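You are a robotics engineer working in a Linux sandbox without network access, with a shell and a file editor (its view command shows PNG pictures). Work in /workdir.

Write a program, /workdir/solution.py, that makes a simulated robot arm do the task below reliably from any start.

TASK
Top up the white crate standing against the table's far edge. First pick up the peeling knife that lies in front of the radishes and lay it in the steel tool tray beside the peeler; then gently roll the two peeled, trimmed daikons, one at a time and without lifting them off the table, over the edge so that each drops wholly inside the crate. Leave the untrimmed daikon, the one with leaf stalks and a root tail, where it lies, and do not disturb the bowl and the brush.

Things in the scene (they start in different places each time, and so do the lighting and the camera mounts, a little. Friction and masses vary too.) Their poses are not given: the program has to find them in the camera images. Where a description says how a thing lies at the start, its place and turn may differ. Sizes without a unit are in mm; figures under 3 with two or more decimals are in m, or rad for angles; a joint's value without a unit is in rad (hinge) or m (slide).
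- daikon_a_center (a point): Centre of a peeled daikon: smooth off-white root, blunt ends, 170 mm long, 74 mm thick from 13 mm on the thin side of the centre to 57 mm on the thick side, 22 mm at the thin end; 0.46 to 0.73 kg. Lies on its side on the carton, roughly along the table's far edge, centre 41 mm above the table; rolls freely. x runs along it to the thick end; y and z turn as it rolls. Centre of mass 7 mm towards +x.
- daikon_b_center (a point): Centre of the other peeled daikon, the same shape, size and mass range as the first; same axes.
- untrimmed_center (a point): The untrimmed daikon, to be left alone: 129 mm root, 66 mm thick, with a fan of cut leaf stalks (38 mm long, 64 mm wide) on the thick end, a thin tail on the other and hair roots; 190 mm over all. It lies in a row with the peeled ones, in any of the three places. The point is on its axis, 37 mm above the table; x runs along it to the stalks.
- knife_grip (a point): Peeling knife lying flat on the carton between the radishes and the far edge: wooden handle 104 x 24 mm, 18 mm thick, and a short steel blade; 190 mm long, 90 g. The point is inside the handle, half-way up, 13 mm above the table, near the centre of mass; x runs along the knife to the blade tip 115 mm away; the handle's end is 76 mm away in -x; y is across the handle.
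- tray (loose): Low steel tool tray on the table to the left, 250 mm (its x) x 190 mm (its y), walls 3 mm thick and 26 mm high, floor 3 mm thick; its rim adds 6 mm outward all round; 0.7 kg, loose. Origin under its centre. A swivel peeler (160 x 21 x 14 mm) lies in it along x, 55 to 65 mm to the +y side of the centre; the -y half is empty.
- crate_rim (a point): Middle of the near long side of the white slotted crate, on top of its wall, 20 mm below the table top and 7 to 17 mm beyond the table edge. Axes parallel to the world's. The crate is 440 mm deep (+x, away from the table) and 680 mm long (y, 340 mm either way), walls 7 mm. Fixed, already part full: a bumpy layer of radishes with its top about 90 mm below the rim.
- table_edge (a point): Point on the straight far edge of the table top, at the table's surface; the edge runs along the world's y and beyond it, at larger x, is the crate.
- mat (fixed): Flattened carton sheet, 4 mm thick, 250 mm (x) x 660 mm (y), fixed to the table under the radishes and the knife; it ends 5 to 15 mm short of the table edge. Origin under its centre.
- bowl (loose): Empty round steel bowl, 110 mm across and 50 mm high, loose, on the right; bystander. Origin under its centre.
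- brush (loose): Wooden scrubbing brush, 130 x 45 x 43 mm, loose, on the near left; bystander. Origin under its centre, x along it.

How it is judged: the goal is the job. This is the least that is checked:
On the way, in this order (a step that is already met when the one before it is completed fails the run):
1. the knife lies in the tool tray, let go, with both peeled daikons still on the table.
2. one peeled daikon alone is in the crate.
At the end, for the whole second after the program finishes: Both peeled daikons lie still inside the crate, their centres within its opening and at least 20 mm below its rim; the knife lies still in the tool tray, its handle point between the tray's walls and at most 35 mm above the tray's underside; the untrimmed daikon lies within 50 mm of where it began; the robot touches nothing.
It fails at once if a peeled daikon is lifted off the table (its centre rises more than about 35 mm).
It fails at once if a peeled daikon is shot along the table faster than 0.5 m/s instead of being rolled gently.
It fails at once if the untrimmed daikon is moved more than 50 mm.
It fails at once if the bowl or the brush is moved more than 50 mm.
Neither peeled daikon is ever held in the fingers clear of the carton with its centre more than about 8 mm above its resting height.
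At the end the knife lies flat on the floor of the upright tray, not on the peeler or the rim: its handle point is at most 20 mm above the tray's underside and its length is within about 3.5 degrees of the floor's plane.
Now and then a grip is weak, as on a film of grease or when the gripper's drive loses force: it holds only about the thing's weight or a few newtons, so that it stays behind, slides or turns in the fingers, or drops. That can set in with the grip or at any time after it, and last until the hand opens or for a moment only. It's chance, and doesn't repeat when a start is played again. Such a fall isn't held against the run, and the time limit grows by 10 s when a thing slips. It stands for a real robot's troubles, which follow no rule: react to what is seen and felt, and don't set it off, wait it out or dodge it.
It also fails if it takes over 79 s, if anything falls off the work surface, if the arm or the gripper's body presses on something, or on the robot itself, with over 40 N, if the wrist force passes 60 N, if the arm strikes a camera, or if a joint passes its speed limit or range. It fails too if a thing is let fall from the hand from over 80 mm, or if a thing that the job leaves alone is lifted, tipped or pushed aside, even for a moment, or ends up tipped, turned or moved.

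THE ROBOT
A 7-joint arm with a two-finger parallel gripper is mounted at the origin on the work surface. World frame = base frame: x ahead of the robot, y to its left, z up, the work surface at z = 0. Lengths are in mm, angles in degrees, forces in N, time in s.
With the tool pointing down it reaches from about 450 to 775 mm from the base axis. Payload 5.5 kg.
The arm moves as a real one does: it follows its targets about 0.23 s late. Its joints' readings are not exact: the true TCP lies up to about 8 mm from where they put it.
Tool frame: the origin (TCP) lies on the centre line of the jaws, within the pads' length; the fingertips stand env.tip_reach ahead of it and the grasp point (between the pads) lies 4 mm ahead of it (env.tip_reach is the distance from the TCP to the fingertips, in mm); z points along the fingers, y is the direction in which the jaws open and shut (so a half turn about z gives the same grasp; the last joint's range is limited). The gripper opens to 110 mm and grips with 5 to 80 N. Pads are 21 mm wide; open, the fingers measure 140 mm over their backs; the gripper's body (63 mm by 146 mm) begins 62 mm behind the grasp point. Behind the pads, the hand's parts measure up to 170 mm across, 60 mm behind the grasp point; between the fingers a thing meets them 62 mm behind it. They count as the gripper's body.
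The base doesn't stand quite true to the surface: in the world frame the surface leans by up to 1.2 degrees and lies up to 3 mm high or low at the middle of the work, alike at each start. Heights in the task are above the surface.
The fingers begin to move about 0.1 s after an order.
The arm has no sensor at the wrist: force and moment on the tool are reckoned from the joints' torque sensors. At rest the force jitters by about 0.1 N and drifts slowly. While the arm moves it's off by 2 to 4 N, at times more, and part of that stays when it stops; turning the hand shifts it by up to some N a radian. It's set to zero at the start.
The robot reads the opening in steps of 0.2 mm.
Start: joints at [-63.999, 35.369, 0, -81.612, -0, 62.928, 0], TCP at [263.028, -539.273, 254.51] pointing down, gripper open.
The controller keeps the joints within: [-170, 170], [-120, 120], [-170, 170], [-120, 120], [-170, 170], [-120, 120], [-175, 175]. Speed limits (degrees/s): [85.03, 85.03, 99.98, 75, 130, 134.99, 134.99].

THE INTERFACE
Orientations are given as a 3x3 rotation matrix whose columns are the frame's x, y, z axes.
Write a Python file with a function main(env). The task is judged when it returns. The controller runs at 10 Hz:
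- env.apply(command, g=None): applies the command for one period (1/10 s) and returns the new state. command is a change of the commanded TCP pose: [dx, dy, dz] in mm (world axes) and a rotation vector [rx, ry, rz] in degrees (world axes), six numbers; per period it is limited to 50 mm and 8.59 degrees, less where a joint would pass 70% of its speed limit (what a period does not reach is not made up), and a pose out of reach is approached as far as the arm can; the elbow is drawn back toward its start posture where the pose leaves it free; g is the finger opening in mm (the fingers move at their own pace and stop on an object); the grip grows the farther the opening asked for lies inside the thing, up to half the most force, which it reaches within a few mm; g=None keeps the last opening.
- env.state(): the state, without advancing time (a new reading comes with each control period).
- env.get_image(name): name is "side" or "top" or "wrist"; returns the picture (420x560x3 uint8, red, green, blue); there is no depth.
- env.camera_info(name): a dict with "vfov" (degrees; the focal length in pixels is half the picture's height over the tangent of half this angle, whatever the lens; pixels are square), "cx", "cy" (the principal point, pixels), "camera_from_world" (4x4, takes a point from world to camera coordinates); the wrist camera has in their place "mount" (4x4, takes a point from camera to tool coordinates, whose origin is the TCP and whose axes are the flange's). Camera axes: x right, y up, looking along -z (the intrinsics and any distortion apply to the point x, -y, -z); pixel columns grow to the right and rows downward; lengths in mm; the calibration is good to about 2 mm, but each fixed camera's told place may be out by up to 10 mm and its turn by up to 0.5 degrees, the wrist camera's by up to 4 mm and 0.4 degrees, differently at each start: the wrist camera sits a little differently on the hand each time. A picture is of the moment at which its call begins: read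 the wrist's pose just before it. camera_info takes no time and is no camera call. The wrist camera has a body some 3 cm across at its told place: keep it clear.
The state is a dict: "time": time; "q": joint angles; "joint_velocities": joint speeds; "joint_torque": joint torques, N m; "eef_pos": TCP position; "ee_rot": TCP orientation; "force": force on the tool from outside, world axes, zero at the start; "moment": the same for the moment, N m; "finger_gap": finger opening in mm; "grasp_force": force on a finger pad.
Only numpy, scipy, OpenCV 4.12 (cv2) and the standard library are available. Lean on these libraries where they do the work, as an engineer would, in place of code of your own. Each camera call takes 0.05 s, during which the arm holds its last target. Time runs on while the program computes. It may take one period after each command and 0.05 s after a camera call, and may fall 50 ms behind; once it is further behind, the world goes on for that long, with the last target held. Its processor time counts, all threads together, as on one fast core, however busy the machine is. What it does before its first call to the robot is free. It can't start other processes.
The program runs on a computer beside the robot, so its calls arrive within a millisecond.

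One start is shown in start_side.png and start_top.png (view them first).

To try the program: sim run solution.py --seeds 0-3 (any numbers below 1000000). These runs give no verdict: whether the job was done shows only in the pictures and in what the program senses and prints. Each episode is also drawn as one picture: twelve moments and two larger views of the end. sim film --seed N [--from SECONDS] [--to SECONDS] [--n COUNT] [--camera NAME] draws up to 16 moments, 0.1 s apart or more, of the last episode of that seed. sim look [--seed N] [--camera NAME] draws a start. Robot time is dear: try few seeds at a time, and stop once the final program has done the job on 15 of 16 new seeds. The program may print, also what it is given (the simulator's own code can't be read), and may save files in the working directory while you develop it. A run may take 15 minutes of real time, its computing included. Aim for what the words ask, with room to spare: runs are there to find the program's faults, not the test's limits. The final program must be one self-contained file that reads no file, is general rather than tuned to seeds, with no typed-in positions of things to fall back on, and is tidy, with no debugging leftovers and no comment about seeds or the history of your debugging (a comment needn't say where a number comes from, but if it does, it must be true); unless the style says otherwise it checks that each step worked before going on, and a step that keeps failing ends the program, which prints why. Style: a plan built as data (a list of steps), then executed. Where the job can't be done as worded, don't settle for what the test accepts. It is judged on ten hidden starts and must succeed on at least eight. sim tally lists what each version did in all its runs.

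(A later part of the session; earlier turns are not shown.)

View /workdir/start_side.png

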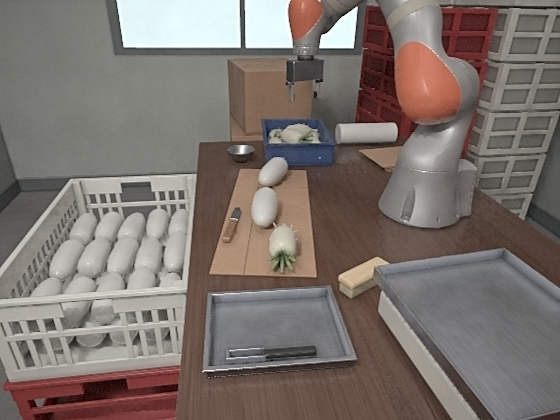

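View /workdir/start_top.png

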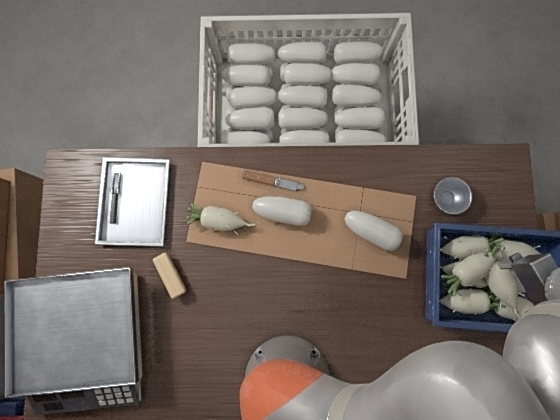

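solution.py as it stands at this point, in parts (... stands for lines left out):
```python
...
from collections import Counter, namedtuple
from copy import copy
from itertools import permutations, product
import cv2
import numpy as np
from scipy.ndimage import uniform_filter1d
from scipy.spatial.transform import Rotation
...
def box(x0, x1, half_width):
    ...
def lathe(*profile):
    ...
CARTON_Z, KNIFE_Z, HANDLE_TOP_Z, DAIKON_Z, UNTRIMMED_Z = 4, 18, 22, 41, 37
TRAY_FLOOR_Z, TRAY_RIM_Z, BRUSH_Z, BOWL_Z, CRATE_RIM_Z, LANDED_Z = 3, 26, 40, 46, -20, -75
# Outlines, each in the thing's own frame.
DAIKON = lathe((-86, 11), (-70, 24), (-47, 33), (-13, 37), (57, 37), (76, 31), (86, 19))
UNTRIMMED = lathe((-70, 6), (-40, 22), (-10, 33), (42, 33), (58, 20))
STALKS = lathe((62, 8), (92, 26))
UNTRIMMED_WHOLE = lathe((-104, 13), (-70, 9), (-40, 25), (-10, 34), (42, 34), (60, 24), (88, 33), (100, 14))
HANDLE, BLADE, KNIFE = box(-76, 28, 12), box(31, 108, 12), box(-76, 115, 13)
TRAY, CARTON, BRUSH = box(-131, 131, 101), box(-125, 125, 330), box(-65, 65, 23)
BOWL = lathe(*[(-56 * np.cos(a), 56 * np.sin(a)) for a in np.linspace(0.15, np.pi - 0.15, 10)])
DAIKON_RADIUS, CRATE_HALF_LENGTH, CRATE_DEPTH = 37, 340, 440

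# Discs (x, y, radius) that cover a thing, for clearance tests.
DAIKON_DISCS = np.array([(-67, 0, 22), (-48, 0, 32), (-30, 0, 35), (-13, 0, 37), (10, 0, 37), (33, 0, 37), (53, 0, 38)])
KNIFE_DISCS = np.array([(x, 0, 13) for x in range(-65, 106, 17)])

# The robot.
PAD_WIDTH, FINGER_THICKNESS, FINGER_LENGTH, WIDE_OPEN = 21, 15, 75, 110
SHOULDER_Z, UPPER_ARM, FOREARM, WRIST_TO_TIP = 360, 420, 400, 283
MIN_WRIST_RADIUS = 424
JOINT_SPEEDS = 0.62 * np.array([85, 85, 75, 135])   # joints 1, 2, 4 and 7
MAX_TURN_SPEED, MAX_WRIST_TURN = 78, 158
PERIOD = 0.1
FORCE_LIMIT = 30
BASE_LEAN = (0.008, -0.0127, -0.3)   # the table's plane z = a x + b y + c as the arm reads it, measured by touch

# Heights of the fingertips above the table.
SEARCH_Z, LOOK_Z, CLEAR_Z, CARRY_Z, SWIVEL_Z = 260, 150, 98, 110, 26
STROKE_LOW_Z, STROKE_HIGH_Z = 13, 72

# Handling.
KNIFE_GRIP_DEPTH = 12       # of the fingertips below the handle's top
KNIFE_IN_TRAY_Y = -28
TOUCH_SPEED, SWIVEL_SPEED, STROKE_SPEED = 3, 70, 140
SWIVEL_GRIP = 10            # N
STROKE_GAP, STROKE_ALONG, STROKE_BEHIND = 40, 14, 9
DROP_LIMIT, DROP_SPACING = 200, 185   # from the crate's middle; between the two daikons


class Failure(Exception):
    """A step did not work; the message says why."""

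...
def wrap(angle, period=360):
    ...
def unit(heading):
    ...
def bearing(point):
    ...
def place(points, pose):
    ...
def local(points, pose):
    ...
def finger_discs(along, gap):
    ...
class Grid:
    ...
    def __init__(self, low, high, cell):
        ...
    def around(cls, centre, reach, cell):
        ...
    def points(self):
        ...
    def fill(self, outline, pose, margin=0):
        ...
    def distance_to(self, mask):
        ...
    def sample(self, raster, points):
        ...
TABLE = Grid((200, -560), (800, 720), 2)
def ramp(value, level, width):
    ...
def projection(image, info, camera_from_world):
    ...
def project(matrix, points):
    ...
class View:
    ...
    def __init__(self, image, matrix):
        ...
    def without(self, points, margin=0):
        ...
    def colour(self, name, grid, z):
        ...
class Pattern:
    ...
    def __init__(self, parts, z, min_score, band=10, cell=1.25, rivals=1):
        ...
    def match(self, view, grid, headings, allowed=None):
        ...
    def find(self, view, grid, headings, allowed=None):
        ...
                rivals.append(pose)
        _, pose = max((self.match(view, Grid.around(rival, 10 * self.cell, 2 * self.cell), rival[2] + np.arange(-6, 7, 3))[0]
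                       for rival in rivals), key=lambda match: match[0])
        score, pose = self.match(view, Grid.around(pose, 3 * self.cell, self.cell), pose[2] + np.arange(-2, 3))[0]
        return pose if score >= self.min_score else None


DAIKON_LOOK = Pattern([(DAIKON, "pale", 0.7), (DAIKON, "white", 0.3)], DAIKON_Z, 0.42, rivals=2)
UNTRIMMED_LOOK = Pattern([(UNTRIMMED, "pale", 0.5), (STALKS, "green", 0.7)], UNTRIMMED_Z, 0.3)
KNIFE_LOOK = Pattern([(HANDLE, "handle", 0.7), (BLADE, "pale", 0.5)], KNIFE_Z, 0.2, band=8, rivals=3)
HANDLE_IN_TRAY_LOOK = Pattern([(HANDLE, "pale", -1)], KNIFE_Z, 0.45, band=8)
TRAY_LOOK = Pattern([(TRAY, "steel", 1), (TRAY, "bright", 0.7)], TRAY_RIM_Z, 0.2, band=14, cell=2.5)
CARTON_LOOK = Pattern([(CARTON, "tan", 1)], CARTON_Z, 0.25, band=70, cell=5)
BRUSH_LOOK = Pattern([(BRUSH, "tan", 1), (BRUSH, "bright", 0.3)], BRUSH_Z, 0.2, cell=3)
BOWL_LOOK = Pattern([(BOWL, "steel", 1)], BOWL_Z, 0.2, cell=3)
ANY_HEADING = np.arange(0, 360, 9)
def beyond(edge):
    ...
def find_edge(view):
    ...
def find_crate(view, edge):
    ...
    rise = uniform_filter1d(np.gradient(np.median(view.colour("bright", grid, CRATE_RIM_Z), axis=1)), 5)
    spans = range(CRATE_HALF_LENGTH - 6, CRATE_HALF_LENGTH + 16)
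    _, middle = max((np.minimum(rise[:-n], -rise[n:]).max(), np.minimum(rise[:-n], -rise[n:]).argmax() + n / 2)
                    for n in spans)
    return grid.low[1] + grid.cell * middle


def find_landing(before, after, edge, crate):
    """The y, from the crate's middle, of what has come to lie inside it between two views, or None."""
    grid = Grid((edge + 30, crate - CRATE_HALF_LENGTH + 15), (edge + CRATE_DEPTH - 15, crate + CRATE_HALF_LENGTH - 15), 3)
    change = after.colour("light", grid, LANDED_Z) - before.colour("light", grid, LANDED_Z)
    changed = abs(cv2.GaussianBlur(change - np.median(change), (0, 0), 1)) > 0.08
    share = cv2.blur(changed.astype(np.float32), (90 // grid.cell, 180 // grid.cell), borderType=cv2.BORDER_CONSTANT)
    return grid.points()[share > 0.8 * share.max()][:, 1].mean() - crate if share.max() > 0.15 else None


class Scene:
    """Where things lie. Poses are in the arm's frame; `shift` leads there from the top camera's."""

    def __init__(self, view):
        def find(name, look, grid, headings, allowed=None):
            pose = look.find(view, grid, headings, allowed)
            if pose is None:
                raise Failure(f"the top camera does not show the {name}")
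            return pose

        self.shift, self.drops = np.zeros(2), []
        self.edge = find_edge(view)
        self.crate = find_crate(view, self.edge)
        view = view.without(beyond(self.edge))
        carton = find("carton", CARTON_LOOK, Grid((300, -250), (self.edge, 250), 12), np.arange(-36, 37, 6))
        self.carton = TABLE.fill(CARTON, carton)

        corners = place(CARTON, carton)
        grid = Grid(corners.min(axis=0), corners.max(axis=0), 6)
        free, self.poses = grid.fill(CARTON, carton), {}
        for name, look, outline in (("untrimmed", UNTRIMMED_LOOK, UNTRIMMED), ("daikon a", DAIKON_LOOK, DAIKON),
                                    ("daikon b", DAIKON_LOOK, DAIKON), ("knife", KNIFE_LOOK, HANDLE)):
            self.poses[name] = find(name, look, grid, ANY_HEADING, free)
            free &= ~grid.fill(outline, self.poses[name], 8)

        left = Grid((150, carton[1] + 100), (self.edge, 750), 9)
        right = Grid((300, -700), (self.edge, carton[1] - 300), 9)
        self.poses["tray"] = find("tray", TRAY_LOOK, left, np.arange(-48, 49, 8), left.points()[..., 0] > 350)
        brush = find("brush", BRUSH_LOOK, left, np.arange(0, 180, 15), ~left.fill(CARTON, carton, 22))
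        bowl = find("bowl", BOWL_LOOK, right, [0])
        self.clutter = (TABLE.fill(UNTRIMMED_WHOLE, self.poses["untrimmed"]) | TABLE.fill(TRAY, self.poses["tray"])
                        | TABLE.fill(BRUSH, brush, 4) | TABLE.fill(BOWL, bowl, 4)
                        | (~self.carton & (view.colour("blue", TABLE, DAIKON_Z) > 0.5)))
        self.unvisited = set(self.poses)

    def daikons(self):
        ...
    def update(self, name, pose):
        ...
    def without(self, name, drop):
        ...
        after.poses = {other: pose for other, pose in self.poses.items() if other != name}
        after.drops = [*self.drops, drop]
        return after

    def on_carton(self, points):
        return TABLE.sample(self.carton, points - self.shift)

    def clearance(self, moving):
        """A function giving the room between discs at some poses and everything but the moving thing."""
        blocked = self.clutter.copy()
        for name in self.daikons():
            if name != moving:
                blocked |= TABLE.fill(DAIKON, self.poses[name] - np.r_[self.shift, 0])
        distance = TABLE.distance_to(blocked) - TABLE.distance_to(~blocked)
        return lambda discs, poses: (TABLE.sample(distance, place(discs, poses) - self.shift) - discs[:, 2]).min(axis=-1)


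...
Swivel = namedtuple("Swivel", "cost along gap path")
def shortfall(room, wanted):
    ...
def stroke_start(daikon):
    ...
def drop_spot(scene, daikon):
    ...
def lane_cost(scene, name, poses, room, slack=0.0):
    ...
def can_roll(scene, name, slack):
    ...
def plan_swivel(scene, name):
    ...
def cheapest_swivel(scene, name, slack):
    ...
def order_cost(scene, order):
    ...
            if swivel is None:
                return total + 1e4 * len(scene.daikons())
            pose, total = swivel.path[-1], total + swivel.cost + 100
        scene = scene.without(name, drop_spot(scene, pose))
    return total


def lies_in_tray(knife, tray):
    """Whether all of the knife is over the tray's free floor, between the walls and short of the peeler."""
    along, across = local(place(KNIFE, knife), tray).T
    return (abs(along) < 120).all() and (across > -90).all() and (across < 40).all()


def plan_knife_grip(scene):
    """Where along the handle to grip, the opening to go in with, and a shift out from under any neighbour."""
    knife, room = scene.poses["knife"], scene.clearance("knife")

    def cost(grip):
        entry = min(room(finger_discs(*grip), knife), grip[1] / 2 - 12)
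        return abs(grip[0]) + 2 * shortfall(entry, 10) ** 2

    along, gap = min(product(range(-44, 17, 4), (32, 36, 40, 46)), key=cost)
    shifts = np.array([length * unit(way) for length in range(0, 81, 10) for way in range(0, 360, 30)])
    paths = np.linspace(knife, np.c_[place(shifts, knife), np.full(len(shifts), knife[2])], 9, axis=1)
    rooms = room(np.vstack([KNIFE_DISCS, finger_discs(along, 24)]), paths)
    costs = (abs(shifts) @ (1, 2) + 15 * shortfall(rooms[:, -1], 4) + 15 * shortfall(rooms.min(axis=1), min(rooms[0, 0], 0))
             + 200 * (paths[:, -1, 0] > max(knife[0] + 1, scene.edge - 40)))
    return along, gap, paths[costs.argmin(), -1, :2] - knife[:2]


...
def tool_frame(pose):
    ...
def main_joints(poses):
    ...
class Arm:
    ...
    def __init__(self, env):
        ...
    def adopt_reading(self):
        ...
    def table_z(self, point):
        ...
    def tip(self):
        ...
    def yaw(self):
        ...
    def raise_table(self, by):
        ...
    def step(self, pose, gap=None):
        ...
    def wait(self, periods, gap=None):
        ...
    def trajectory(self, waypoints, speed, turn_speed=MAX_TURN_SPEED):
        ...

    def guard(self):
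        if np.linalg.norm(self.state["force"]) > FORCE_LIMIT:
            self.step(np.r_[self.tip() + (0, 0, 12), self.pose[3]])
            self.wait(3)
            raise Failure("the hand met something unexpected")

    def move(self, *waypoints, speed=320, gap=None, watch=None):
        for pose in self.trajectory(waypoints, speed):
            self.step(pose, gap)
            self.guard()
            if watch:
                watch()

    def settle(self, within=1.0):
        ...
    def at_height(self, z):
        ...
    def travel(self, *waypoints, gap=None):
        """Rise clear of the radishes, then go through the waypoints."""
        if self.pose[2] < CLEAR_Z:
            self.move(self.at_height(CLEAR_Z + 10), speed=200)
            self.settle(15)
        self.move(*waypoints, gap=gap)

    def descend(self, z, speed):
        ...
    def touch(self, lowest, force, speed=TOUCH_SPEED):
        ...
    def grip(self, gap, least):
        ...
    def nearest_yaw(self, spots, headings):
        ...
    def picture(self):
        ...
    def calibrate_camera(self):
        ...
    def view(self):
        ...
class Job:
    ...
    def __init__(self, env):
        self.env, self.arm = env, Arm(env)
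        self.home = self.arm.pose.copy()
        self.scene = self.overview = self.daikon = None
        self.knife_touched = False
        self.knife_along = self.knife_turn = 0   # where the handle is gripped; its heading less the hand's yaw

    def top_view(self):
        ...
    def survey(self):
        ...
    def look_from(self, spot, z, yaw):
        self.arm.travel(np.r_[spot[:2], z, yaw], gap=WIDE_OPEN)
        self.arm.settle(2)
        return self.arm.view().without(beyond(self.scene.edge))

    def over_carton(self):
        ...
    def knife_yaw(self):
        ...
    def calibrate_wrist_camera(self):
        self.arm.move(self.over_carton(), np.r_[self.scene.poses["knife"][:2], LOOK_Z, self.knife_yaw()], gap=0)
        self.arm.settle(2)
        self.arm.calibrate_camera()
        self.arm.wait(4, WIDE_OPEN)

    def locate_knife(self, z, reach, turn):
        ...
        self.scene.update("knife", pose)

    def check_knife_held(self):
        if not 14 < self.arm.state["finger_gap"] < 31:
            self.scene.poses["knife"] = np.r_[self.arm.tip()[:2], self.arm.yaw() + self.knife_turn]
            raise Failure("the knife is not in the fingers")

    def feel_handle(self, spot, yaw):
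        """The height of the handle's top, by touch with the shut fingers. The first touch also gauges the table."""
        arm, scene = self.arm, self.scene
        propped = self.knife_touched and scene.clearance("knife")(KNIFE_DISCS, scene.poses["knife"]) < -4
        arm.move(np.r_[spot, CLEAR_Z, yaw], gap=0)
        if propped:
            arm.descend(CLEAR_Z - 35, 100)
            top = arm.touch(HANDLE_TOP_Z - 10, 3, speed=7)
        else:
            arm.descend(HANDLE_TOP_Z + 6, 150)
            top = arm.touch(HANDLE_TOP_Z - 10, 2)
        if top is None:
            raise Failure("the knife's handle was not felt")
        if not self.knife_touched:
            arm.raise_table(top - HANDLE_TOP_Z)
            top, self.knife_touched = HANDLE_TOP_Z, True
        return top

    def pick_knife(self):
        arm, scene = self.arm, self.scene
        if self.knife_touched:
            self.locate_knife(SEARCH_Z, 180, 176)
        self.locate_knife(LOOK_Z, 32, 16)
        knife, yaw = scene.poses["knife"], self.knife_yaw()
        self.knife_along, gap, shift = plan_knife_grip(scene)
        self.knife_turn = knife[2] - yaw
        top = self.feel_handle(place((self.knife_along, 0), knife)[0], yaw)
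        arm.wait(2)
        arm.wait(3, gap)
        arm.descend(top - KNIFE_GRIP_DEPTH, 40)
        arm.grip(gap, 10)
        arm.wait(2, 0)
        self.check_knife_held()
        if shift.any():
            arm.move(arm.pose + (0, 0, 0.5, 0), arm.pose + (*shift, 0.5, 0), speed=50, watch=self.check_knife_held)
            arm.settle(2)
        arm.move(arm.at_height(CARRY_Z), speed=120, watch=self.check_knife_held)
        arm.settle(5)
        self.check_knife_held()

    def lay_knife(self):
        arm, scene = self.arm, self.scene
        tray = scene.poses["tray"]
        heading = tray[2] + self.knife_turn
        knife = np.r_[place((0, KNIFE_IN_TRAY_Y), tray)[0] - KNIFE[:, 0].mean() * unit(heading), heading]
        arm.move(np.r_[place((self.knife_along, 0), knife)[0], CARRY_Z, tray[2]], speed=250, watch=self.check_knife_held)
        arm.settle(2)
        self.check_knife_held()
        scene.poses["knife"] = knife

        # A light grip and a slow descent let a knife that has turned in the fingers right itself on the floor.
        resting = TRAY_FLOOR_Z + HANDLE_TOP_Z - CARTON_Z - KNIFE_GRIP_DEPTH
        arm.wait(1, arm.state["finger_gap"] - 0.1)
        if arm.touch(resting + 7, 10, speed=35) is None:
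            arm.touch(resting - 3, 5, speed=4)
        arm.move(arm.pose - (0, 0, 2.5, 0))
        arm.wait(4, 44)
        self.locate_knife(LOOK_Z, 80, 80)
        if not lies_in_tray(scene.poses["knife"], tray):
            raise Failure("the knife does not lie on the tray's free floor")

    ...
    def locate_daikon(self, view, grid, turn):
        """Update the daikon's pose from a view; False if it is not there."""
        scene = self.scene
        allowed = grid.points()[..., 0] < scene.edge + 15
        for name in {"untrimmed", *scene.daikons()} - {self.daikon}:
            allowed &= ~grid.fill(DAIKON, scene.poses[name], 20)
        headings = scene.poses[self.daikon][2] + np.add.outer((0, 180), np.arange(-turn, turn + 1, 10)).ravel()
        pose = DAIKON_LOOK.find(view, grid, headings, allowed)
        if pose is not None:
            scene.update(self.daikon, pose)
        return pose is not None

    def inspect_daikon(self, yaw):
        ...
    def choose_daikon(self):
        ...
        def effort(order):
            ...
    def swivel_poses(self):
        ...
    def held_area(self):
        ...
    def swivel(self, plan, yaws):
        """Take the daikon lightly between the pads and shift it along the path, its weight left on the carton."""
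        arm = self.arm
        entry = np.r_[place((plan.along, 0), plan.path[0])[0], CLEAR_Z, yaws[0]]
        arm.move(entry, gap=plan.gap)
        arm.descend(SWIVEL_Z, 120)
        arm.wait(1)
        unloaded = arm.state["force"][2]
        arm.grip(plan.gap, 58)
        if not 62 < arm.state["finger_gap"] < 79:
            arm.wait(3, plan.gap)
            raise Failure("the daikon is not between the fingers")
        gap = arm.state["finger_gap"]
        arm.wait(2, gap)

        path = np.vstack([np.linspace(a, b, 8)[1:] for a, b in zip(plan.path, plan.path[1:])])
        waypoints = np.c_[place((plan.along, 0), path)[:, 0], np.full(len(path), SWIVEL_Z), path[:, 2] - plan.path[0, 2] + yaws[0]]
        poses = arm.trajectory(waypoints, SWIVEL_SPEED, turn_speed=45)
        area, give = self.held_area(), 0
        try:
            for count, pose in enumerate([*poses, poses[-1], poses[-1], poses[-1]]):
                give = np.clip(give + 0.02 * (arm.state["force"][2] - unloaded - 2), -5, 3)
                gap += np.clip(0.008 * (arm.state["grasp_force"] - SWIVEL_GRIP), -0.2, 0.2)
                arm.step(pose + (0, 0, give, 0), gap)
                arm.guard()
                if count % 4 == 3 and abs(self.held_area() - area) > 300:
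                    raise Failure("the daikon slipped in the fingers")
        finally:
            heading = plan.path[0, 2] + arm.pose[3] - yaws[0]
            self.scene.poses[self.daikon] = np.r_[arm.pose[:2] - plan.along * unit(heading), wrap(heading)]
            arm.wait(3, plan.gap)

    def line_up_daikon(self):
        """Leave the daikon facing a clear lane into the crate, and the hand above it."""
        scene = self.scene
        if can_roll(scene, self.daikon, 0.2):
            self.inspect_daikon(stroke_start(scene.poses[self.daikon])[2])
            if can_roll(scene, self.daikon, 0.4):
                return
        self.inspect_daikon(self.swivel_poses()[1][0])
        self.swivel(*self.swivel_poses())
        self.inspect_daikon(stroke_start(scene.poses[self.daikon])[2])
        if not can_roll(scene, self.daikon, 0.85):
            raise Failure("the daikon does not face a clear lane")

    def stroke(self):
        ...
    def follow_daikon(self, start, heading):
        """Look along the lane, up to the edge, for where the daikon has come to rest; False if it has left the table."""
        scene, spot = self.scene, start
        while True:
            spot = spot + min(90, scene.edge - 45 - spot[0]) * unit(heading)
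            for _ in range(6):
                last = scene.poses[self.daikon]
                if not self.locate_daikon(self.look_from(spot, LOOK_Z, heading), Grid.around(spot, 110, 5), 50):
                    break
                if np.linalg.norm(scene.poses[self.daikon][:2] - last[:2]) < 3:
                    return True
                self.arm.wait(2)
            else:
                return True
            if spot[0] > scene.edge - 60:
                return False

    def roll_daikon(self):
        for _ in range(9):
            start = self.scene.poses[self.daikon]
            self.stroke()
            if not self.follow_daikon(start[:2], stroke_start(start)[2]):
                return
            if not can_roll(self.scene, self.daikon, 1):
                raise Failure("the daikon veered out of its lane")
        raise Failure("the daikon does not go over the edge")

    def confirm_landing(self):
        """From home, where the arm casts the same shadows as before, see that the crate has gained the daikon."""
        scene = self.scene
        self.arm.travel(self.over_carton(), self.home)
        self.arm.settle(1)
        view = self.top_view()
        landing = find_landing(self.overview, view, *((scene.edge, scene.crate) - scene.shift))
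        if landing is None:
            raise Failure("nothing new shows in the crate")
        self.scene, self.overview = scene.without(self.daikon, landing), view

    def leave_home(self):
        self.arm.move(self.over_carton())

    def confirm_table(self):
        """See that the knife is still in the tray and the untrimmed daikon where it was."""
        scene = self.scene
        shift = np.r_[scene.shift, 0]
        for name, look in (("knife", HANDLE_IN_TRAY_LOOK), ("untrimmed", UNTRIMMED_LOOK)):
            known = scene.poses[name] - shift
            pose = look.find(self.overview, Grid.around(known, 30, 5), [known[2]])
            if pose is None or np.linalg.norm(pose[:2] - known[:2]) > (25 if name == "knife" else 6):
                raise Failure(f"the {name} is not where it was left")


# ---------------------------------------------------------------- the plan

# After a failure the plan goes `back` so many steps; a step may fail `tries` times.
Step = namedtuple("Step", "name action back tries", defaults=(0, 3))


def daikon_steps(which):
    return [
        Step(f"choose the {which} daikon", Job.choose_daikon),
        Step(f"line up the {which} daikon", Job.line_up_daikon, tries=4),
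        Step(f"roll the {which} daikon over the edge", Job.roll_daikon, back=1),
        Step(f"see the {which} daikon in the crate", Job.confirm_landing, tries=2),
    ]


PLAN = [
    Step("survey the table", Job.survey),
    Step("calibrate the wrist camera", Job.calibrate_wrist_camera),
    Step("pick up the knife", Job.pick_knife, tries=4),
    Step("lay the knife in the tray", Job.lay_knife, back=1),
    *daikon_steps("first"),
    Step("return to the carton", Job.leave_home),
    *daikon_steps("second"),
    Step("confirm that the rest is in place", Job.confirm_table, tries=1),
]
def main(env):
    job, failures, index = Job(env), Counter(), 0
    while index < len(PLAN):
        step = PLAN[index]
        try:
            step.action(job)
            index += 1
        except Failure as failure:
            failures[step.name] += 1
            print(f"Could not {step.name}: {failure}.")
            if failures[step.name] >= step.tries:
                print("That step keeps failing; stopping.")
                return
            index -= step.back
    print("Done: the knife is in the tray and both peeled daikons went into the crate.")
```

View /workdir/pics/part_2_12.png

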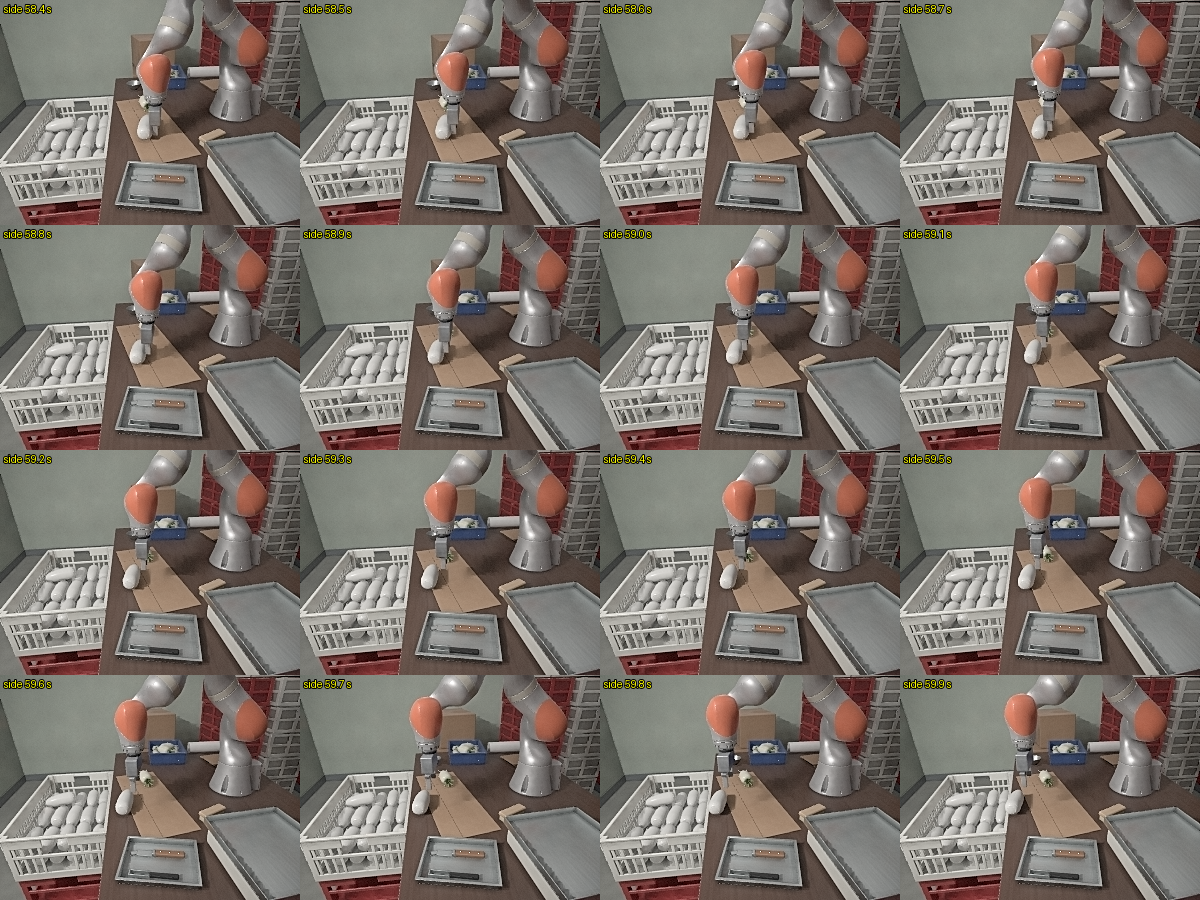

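```bash
cd /workdir; python3 - <<'E'
exec(open('ed.py').read())
rep("speed=320,","speed=400,")
rep("self.move(self.at_height(CLEAR_Z + 10), speed=200)\n            self.settle(15)","self.move(self.at_height(CLEAR_Z + 20), speed=250)\n            self.settle(30)")
rep("arm.descend(HANDLE_TOP_Z + 6, 150)","arm.descend(HANDLE_TOP_Z + 5, 150)")
rep("gap -= 3","gap -= 4")
rep("arm.descend(SWIVEL_Z, 120)","arm.descend(SWIVEL_Z, 160)")
rep("3, 70, 140","3, 80, 140")
rep("turn_speed=45","turn_speed=50")
rep("resting + 7, 10, speed=35","resting + 6, 10, speed=35")
rep("self.arm.settle(2)\n        return self.arm.view()","self.arm.settle(5)\n        return self.arm.view()")
between("            for _ in range(6):\n                last","            if spot[0] > scene.edge - 60",'''            while self.locate_daikon(self.look_from(spot, LOOK_Z, heading), Grid.around(spot, 110, 5), 50):
                last, latest = latest, scene.poses[self.daikon][:2]
                if np.linalg.norm(latest - last) < ROCKING:
                    return True
                self.arm.wait(2)
''')
rep("scene, spot = self.scene, start\n","scene, spot, latest = self.scene, start, start\n")
rep("STROKE_GAP, STROKE_ALONG,","ROCKING = 13                # how far a daikon that has stopped may still rock to and fro\nSTROKE_GAP, STROKE_ALONG,")
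between("def find_landing","class Scene",'''def crate_change(before, after, edge, crate):
    """How much changed inside the crate between two views, in mm^2 on a daikon-sized patch, and the y of that patch."""
    grid = Grid((edge + 30, crate - CRATE_HALF_LENGTH + 15), (edge + CRATE_DEPTH - 15, crate + CRATE_HALF_LENGTH - 15), 3)
    change = after.colour("light", grid, LANDED_Z) - before.colour("light", grid, LANDED_Z)
    changed = abs(cv2.GaussianBlur(change - np.median(change), (0, 0), 1)) > 0.08
    area = grid.cell ** 2 * cv2.boxFilter(changed.astype(np.float32), -1, (90 // grid.cell, 180 // grid.cell),
                                          normalize=False, borderType=cv2.BORDER_CONSTANT)
    return area.max(), grid.points()[area >= 0.8 * area.max()][:, 1].mean() - crate


''')
between("        scene = self.scene\n        self.arm.travel(self.over_carton(), self.home)","    def leave_home",'''        self.arm.travel(self.over_carton(), self.home)
        self.arm.settle(2)
        area, landing = self.watch_crate()
        if area < 2000:
            raise Failure("nothing new shows in the crate")
        self.scene = self.scene.without(self.daikon, landing)

    def watch_crate(self):
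        before, self.overview = self.overview, self.top_view()
        return crate_change(before, self.overview, *((self.scene.edge, self.scene.crate) - self.scene.shift))

    def await_stillness(self):
        quiet = 0
        while quiet < 6 and self.arm.state["time"] < LAST_SECOND:
            self.arm.wait(3)
            quiet = quiet + 1 if self.watch_crate()[0] < 60 else 0

''')
rep("FORCE_LIMIT = 30\n","FORCE_LIMIT = 30            # N\nLAST_SECOND = 76\n")
rep('''    Step("confirm that''','''    Step("let the daikons come to rest", Job.await_stillness),
    Step("confirm that''')
rep('Job.confirm_landing, tries=2','Job.confirm_landing, tries=1')
save()
h=open('hooks.txt').read()
h=h.replace("find_landing","crate_change").replace("print('  landing',r)","print('  landing',np.round(r))").replace("env.camera_info('top')['cx']*1000","env.camera_info('top')['camera_from_world'][1,3]*1000")
h=h.replace("    try: _main(env)","""    INJECT
    try: _main(env)""")
open('hooks.txt','w').write(h)
E
cat > r.sh <<'E'
cat solution.py hooks.txt | sed "s/^    INJECT/    ${2:-pass}/" > dbg.py; sim run dbg.py --seeds $1 | sed 's/np.float64//g; s/np.int32//g; s/array//g'
E
cat >> hooks.txt <<'E'

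def inject(cond):
    o=Arm.step; n=[0]
    def step(self,pose,gap=None):
        if n[0]==0 and 20<self.state['finger_gap']<26 and self.state['grasp_force']>30 and cond(self.tip()): n[0]=1; print('INJECT',self.state['time'],self.tip())
        if 0<n[0]<6: gap=27 if n[0]<4 else 0; n[0]+=1
        o(self,pose,gap)
    Arm.step=step
E
bash r.sh 14 'inject(lambda p:p[1]>330)' | grep -v locate_daikon;  bash r.sh 16 'inject(lambda p:p[2]>80)' | grep -v locate_daikon
```

```text
seed 14: ran (77.46 s, 1.46 s of it while the program computed)
  peaks (forces smoothed over 0.04 s; joint_speed as a share of its limit): {'wrist_N': 42.34, 'joint_speed': 0.58}
  printed:
    tag 45826
    0.0-0.4 survey the table 
    0.4-3.0 calibrate the wrist camera 
      3.0-3.0 locate_knife (([ 607.2, -178.4,  101. ]), 0.71)
      4.5-6.7 touch 21.7
    3.0-10.1 pick up the knife edge 688 crate -43 shift [ 5.5 -4.2]
    INJECT 12.525 [530.8 345.8 110. ]
      12.9-15.8 touch None
      15.8-17.7 touch None
      18.2-19.3 locate_knife (([533.7, 425.3, 161. ]), 0.8)
    10.1-19.3 lay the knife in the tray 
    Could not lay the knife in the tray: the knife does not lie on the tray's free floor.
      19.3-20.1 locate_knife (([535. , 426.6, 160. ]), 0.8)
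      20.1-20.9 locate_knife (([533.7, 426.6, 160. ]), 0.82)
      22.4-28.7 touch 21.9
    19.3-34.0 pick up the knife edge 688 crate -43 shift [ 5.5 -4.2]
      35.2-37.8 touch 33.8
      38.3-39.3 locate_knife (([535. , 408.1, 169. ]), 0.79)
    34.0-39.3 lay the knife in the tray 
    39.3-39.6 choose the first daikon 
      41.2-46.9 swivel (0, 96, [[521.0, 12.0, 165.0], [521.0, 12.0, 165.0], [551.0, -33.0, 270.0]], 'Fz', (-2.0), (5.0), 'area', (4242), (4265))
    39.6-48.9 line up the first daikon 
      48.9-51.3 stroke ('Fmax', (5.3))
      52.7-55.0 stroke ('Fmax', (2.8))
    48.9-55.9 roll the first daikon over the edge 
      landing [12312.    51.]
    55.9-58.1 see the first daikon in the crate 
    58.1-59.1 return to the carton 
    59.1-59.1 choose the second daikon 
      60.0-64.1 swivel (14, 96, [[516.0, -301.0, -46.0], [516.0, -301.0, -46.0], [501.0, -256.0, -78.0]], 'Fz', (-2.0), (3.0), 'area', (3970), (4041))
    59.1-66.0 line up the second daikon 
      66.0-68.3 stroke ('Fmax', (3.9))
      69.8-72.0 stroke ('Fmax', (4.6))
    66.0-73.0 roll the second daikon over the edge 
      landing [10269.  -197.]
    73.0-75.1 see the second daikon in the crate 
      landing [0. 0.]
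      landing [0. 0.]
      landing [0. 0.]
    75.1-76.2 let the daikons come to rest 
    76.2-76.2 confirm that the rest is in place 
    Could not confirm that the rest is in place: the knife is not where it was left.
    That step keeps failing; stopping.
seed 14 drawn, picture: /workdir/pics/film_14_14.png
1 run
seed 16: ran (65.77 s, 1.47 s of it while the program computed)
  peaks (forces smoothed over 0.04 s; joint_speed as a share of its limit): {'wrist_N': 14.72, 'joint_speed': 0.58}
  printed:
    tag 71005
    0.0-0.4 survey the table 
    0.4-3.2 calibrate the wrist camera 
      3.2-3.2 locate_knife (([582.2,  20.6, 100. ]), 0.69)
      4.7-7.0 touch 21.4
    3.2-9.6 pick up the knife edge 692 crate -94 shift [12.   6.5]
    Could not pick up the knife: the knife is not in the fingers.
      9.6-10.9 locate_knife (([582.3,  20.6, 101. ]), 0.75)
      10.9-11.7 locate_knife (([582.3,  20.6, 101. ]), 0.73)
      13.2-15.3 touch 22.0
    INJECT 18.375 [582.4  20.6  85.7]
    9.6-18.7 pick up the knife edge 692 crate -94 shift [12.   6.5]
    18.7-18.9 lay the knife in the tray 
    Could not lay the knife in the tray: the knife is not in the fingers.
      18.9-19.8 locate_knife (([610. ,  20.7,  93.4]), 0.74)
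      19.8-20.5 locate_knife (([608.8,  20.7,  92.4]), 0.73)
      22.0-24.1 touch 22.0
    18.9-27.5 pick up the knife edge 692 crate -94 shift [12.   6.5]
      29.7-32.5 touch None
      32.5-33.7 touch 10.3
      34.2-35.3 locate_knife (([501.6, 406. , 170. ]), 0.87)
    27.5-35.3 lay the knife in the tray 
    35.3-35.5 choose the first daikon 
      36.5-41.8 swivel (14, 96, [[528.0, 228.0, 173.0], [528.0, 228.0, 173.0], [543.0, 108.0, 90.0]], 'Fz', (-1.0), (3.0), 'area', (5192), (5283))
    35.5-43.7 line up the first daikon 
      43.7-46.1 stroke ('Fmax', (4.3))
    43.7-47.8 roll the first daikon over the edge 
      landing [7569.  275.]
    47.8-50.4 see the first daikon in the crate 
    50.4-51.3 return to the carton 
    51.3-51.3 choose the second daikon 
    51.3-52.6 line up the second daikon 
      52.6-54.9 stroke ('Fmax', (4.3))
      56.3-58.6 stroke ('Fmax', (4.2))
    52.6-60.0 roll the second daikon over the edge 
      landing [10125.   103.]
    60.0-62.3 see the second daikon in the crate 
      landing [0. 0.]
      landing [0. 0.]
      landing [0. 0.]
      landing [0. 0.]
      landing [0. 0.]
      landing [0. 0.]
    62.3-64.4 let the daikons come to rest 
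    64.4-64.5 confirm that the rest is in place 
    Done: the knife is in the tray and both peeled daikons went into the crate.
seed 16 drawn, picture: /workdir/pics/film_15_16.png
1 run
```

View /workdir/pics/film_14_14.png

View /workdir/pics/film_15_16.png

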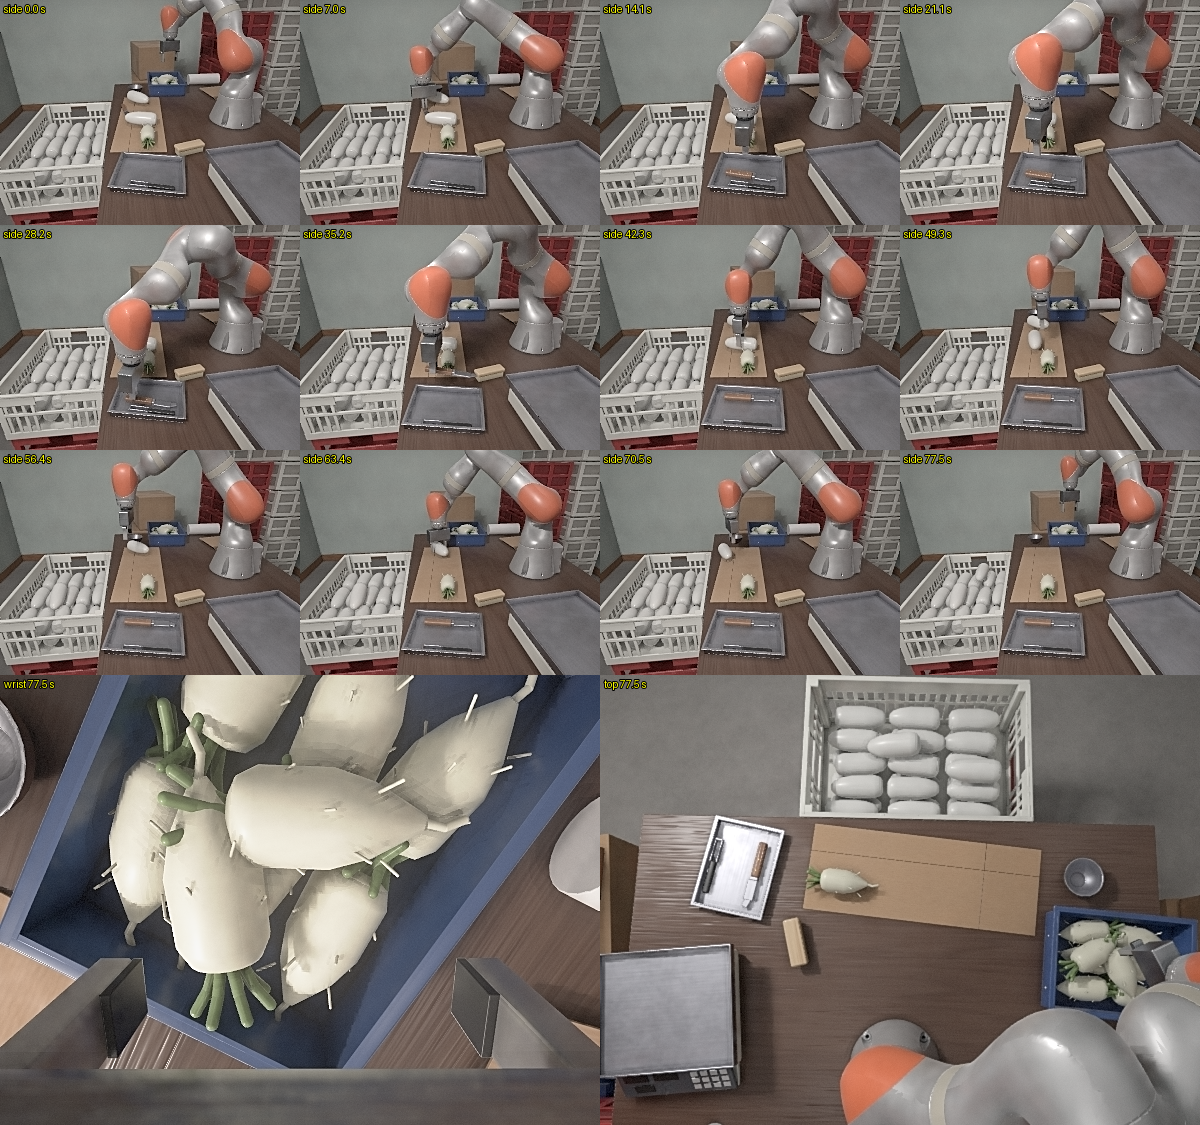

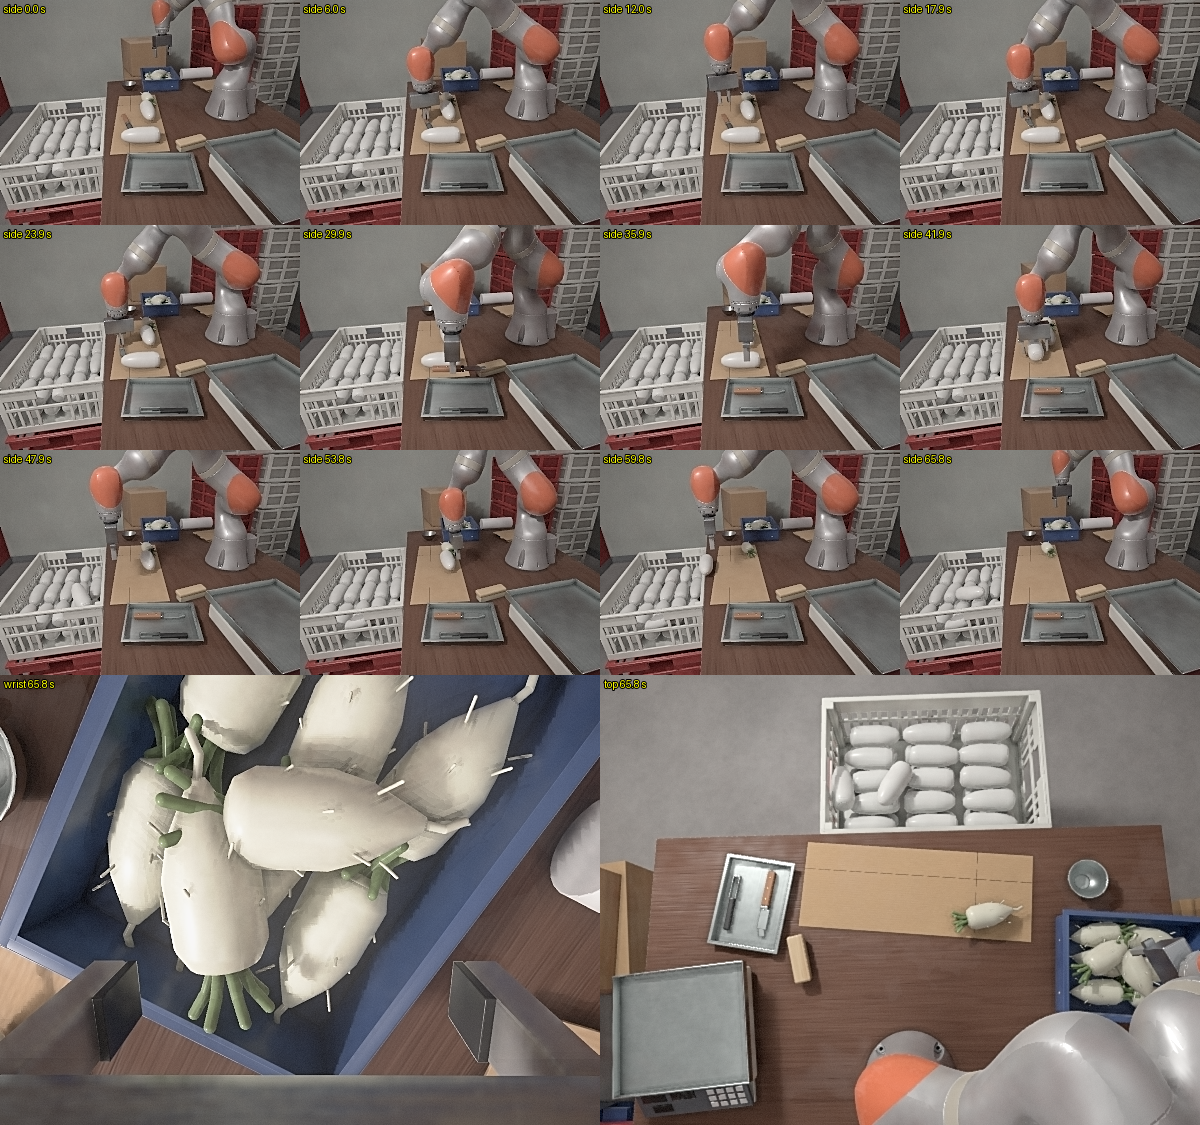

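```bash
cd /workdir; python3 - <<'E'
exec(open('ed.py').read())
rep("BOWL = lathe(","TRAY_FREE_FLOOR = np.array([(-122, -92), (122, -92), (122, 44), (-122, 44)])   # beside the peeler\nBOWL = lathe(")
between("        self.clutter = (TABLE.fill(UNTRIMMED_WHOLE","        self.unvisited = set",'''        self.untrimmed = TABLE.fill(UNTRIMMED_WHOLE, self.poses["untrimmed"])
        self.clutter = ((TABLE.fill(TRAY, self.poses["tray"]) & ~TABLE.fill(TRAY_FREE_FLOOR, self.poses["tray"]))
                        | TABLE.fill(BRUSH, brush, 4) | TABLE.fill(BOWL, bowl, 4)
                        | (~self.carton & (view.colour("blue", TABLE, DAIKON_Z) > 0.5)))
''')
rep("def clearance(self, moving):","def clearance(self, moving, radishes_only=False):")
rep("blocked = self.clutter.copy()","blocked = self.untrimmed.copy() if radishes_only else self.untrimmed | self.clutter")
between("def lies_in_tray","def plan_knife_grip",'''def lies_in_tray(knife, tray, wall_margin):
    """Whether all of the knife is over the tray's free floor: short of the peeler, and this far inside the walls."""
    along, across = local(place(KNIFE, knife), tray).T
    (_, wall), (end, peeler) = TRAY_FREE_FLOOR.min(axis=0), TRAY_FREE_FLOOR.max(axis=0)
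    return abs(along).max() < end - wall_margin and wall + wall_margin < across.min() and across.max() < peeler - 3


''')
rep("    shifts = np.array([length",'''    if scene.clearance("knife", radishes_only=True)(KNIFE_DISCS, knife) >= 4:
        return along, gap, np.zeros(2)
    shifts = np.array([length''')
rep("out from under any neighbour","out from under any radish")
between("    def feel_handle","    def lay_knife",'''    def feel_handle(self, spot, yaw, propped):
        """The height of the handle's top, by touch with the shut fingers. The first touch also gauges the table."""
        arm = self.arm
        arm.move(np.r_[spot, CLEAR_Z, yaw], gap=0)
        arm.descend(HANDLE_TOP_Z + (34 if propped else 5), 150)
        top = arm.touch(HANDLE_TOP_Z - 10, 2, speed=6 if propped else TOUCH_SPEED)
        if top is None:
            raise Failure("the knife's handle was not felt")
        if not self.knife_touched:
            arm.raise_table(top - HANDLE_TOP_Z)
            top, self.knife_touched = HANDLE_TOP_Z, True
        return top

    def pick_knife(self):
        """Lift the knife by its handle, unless a slip has already left it flat on the tray's floor."""
        arm, scene = self.arm, self.scene
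        if self.knife_touched:
            self.locate_knife(SEARCH_Z, 180, 176)
        self.locate_knife(LOOK_Z, 32, 16)
        knife, yaw = scene.poses["knife"], self.knife_yaw()
        self.knife_along, gap, shift = plan_knife_grip(scene)
        self.knife_turn = knife[2] - yaw
        footprint = np.vstack([KNIFE_DISCS, finger_discs(self.knife_along, gap)])
        propped = self.knife_touched and scene.clearance("knife")(footprint, knife) < 2
        top = self.feel_handle(place((self.knife_along, 0), knife)[0], yaw, propped)
        self.knife_laid = top < HANDLE_TOP_Z + 1.5 and lies_in_tray(knife, scene.poses["tray"], -7)
        if self.knife_laid:
            return
        arm.wait(2)
        arm.wait(3, gap)
        if propped:
            arm.touch(top - KNIFE_GRIP_DEPTH, 3, speed=6)
        else:
            arm.descend(top - KNIFE_GRIP_DEPTH, 40)
        arm.grip(gap, 10)
        arm.wait(2, 0)
        self.check_knife_held()
        if shift.any():
            arm.move(arm.pose + (0, 0, 0.5, 0), arm.pose + (*shift, 0.5, 0), speed=50, watch=self.check_knife_held)
            arm.settle(2)
        arm.move(arm.at_height(CARRY_Z), speed=120, watch=self.check_knife_held)
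        arm.settle(5)
        self.check_knife_held()

''')
rep('''        arm, scene = self.arm, self.scene
        tray = scene.poses["tray"]
''','''        if self.knife_laid:
            return
        arm, scene = self.arm, self.scene
        tray = scene.poses["tray"]
''')
rep('lies_in_tray(scene.poses["knife"], tray):','lies_in_tray(scene.poses["knife"], tray, 3):')
rep("self.knife_touched = False","self.knife_touched = self.knife_laid = False")
rep("DAIKON_Z, 0.42, rivals=2)","DAIKON_Z, 0.3, rivals=2)")
rep('''            if not can_roll(self.scene, self.daikon, 1):
                raise''','''            at_edge = self.scene.poses[self.daikon][0] > self.scene.edge - 25
            if not at_edge and not can_roll(self.scene, self.daikon, 1):
                raise''')
rep('Job.confirm_landing, tries=1','Job.confirm_landing, back=1, tries=2')
between("    def confirm_table","# ---------------------------------------------------------------- the plan\n",'''    def confirm_untrimmed(self):
        known = self.scene.poses["untrimmed"] - np.r_[self.scene.shift, 0]
        pose = UNTRIMMED_LOOK.find(self.overview, Grid.around(known, 60, 5), [known[2]])
        if pose is None or np.linalg.norm(pose[:2] - known[:2]) > 6 or abs(wrap(pose[2] - known[2])) > 5:
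            raise Failure("it has moved")


''')
rep('Step("confirm that the rest is in place", Job.confirm_table, tries=1)','Step("confirm that the untrimmed daikon lies where it lay", Job.confirm_untrimmed, tries=1)')
rep('print("That step keeps failing; stopping.")','print("Giving up on that step; stopping.")')
save()
h=open('hooks.txt').read()
h=h.replace("print('  landing',np.round(r))","r[0] and print('  landing',np.round(r))")
h=h.replace("PICS.append((T(),kind,","kind[0]=='U' and print('  untrimmed',r); PICS.append((T(),kind,")
open('hooks.txt','w').write(h)
E
bash r.sh 14 'inject(lambda p:p[1]>270)' | grep -v locate_daikon;  bash r.sh 18 'inject(lambda p:p[1]>230)' | grep -v locate_daikon
```

```text
seed 14: ran (54.97 s, 1.52 s of it while the program computed)
  peaks (forces smoothed over 0.04 s; joint_speed as a share of its limit): {'wrist_N': 11.87, 'joint_speed': 0.57}
  printed:
    tag 45826
      untrimmed [492.5 164.1  84. ]
    0.0-0.4 survey the table 
    0.4-3.0 calibrate the wrist camera 
      3.0-3.0 locate_knife (([ 608.5, -179.6,  101. ]), 0.7)
      4.5-6.7 touch 21.7
    3.0-10.1 pick up the knife edge 689 crate -44 shift [ 6.8 -5.5]
    INJECT 12.2083 [542.6 272.7 110. ]
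    10.1-12.8 lay the knife in the tray 
    Could not lay the knife in the tray: the knife is not in the fingers.
      12.8-13.7 locate_knife (([554. , 387.4, 167.8]), 0.76)
      13.7-14.4 locate_knife (([552.8, 387.4, 167.8]), 0.8)
      15.9-18.1 touch 21.8
    12.8-18.1 pick up the knife edge 689 crate -44 shift [ 6.8 -5.5]
    18.1-18.1 lay the knife in the tray 
    18.1-18.4 choose the first daikon 
      20.4-26.2 swivel (0, 96, [[521.0, 12.0, 165.0], [521.0, 12.0, 165.0], [551.0, -33.0, 270.0]], 'Fz', (-2.0), (4.0), 'area', (4235), (4266))
    18.4-28.1 line up the first daikon 
      28.1-30.5 stroke ('Fmax', (7.2))
    28.1-32.2 roll the first daikon over the edge 
      landing [12339.    51.]
    32.2-34.5 see the first daikon in the crate 
    34.5-35.5 return to the carton 
    35.5-35.5 choose the second daikon 
      36.4-40.5 swivel (14, 96, [[516.0, -301.0, -46.0], [516.0, -301.0, -46.0], [501.0, -256.0, -78.0]], 'Fz', (-2.0), (3.0), 'area', (3971), (4040))
    35.5-42.4 line up the second daikon 
      42.4-44.7 stroke ('Fmax', (4.3))
      46.2-48.5 stroke ('Fmax', (3.2))
    42.4-49.4 roll the second daikon over the edge 
      landing [8748. -233.]
    49.4-51.5 see the second daikon in the crate 
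    51.5-53.6 let the daikons come to rest 
      untrimmed [492.5 164.1  85. ]
    53.6-53.6 confirm that the untrimmed daikon lies where it lay 
    Done: the knife is in the tray and both peeled daikons went into the crate.
seed 14 drawn, picture: /workdir/pics/film_16_14.png
1 run
seed 18: ran (71.49 s, 1.19 s of it while the program computed)
  peaks (forces smoothed over 0.04 s; joint_speed as a share of its limit): {'wrist_N': 11.57, 'joint_speed': 0.59}
  printed:
    tag 46786
      untrimmed [ 354.  -186.9   53. ]
    0.0-0.4 survey the table 
    0.4-3.5 calibrate the wrist camera 
      3.5-3.6 locate_knife (([542.5,   0.9,  59. ]), 0.72)
      5.1-7.4 touch 21.4
    3.5-10.8 pick up the knife edge 685 crate -74 shift [ 1.2 -6.8]
    INJECT 11.9667 [539.3 246.1 109.9]
    10.8-12.5 lay the knife in the tray 
    Could not lay the knife in the tray: the knife is not in the fingers.
      12.5-13.4 locate_knife (([ 578.7,  355.4, -172.9]), 0.43)
      13.4-14.2 locate_knife (([ 578.7,  355.4, -170.9]), 0.43)
      15.7-16.8 touch 25.0
    12.5-20.4 pick up the knife edge 685 crate -74 shift [ 1.2 -6.8]
      21.5-24.4 touch None
    20.4-26.4 lay the knife in the tray 
    Could not lay the knife in the tray: the arm does not reach its pose.
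      26.4-27.8 locate_knife (([ 528.1,  441. , -164. ]), 0.87)
      27.8-28.7 locate_knife (([ 528.1,  441. , -165. ]), 0.88)
      30.0-36.0 touch 22.5
    26.4-36.0 pick up the knife edge 685 crate -74 shift [ 1.2 -6.8]
    36.0-36.0 lay the knife in the tray 
    36.0-36.2 choose the first daikon 
      37.8-43.2 swivel (14, 96, [[519.0, 265.0, -20.0], [519.0, 265.0, -20.0], [564.0, 130.0, -90.0]], 'Fz', (-1.0), (3.0), 'area', (4108), (4153))
    36.2-45.1 line up the first daikon 
      45.1-47.5 stroke ('Fmax', (6.7))
    45.1-48.6 roll the first daikon over the edge 
      landing [10053.    61.]
    48.6-51.2 see the first daikon in the crate 
    51.2-52.1 return to the carton 
    52.1-52.1 choose the second daikon 
      53.8-60.1 swivel (14, 96, [[430.0, 21.0, 75.0], [479.0, -28.0, 75.0], [535.0, -159.0, 78.0]], 'Fz', (-2.0), (5.0), 'area', (5338), (5427))
    52.1-62.0 line up the second daikon 
      62.0-64.5 stroke ('Fmax', (5.0))
    62.0-66.1 roll the second daikon over the edge 
      landing [10746.  -113.]
    66.1-68.0 see the second daikon in the crate 
    68.0-70.1 let the daikons come to rest 
      untrimmed [ 354.  -188.1   54. ]
    70.1-70.1 confirm that the untrimmed daikon lies where it lay 
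    Done: the knife is in the tray and both peeled daikons went into the crate.
seed 18 drawn, picture: /workdir/pics/film_17_18.png
1 run
```

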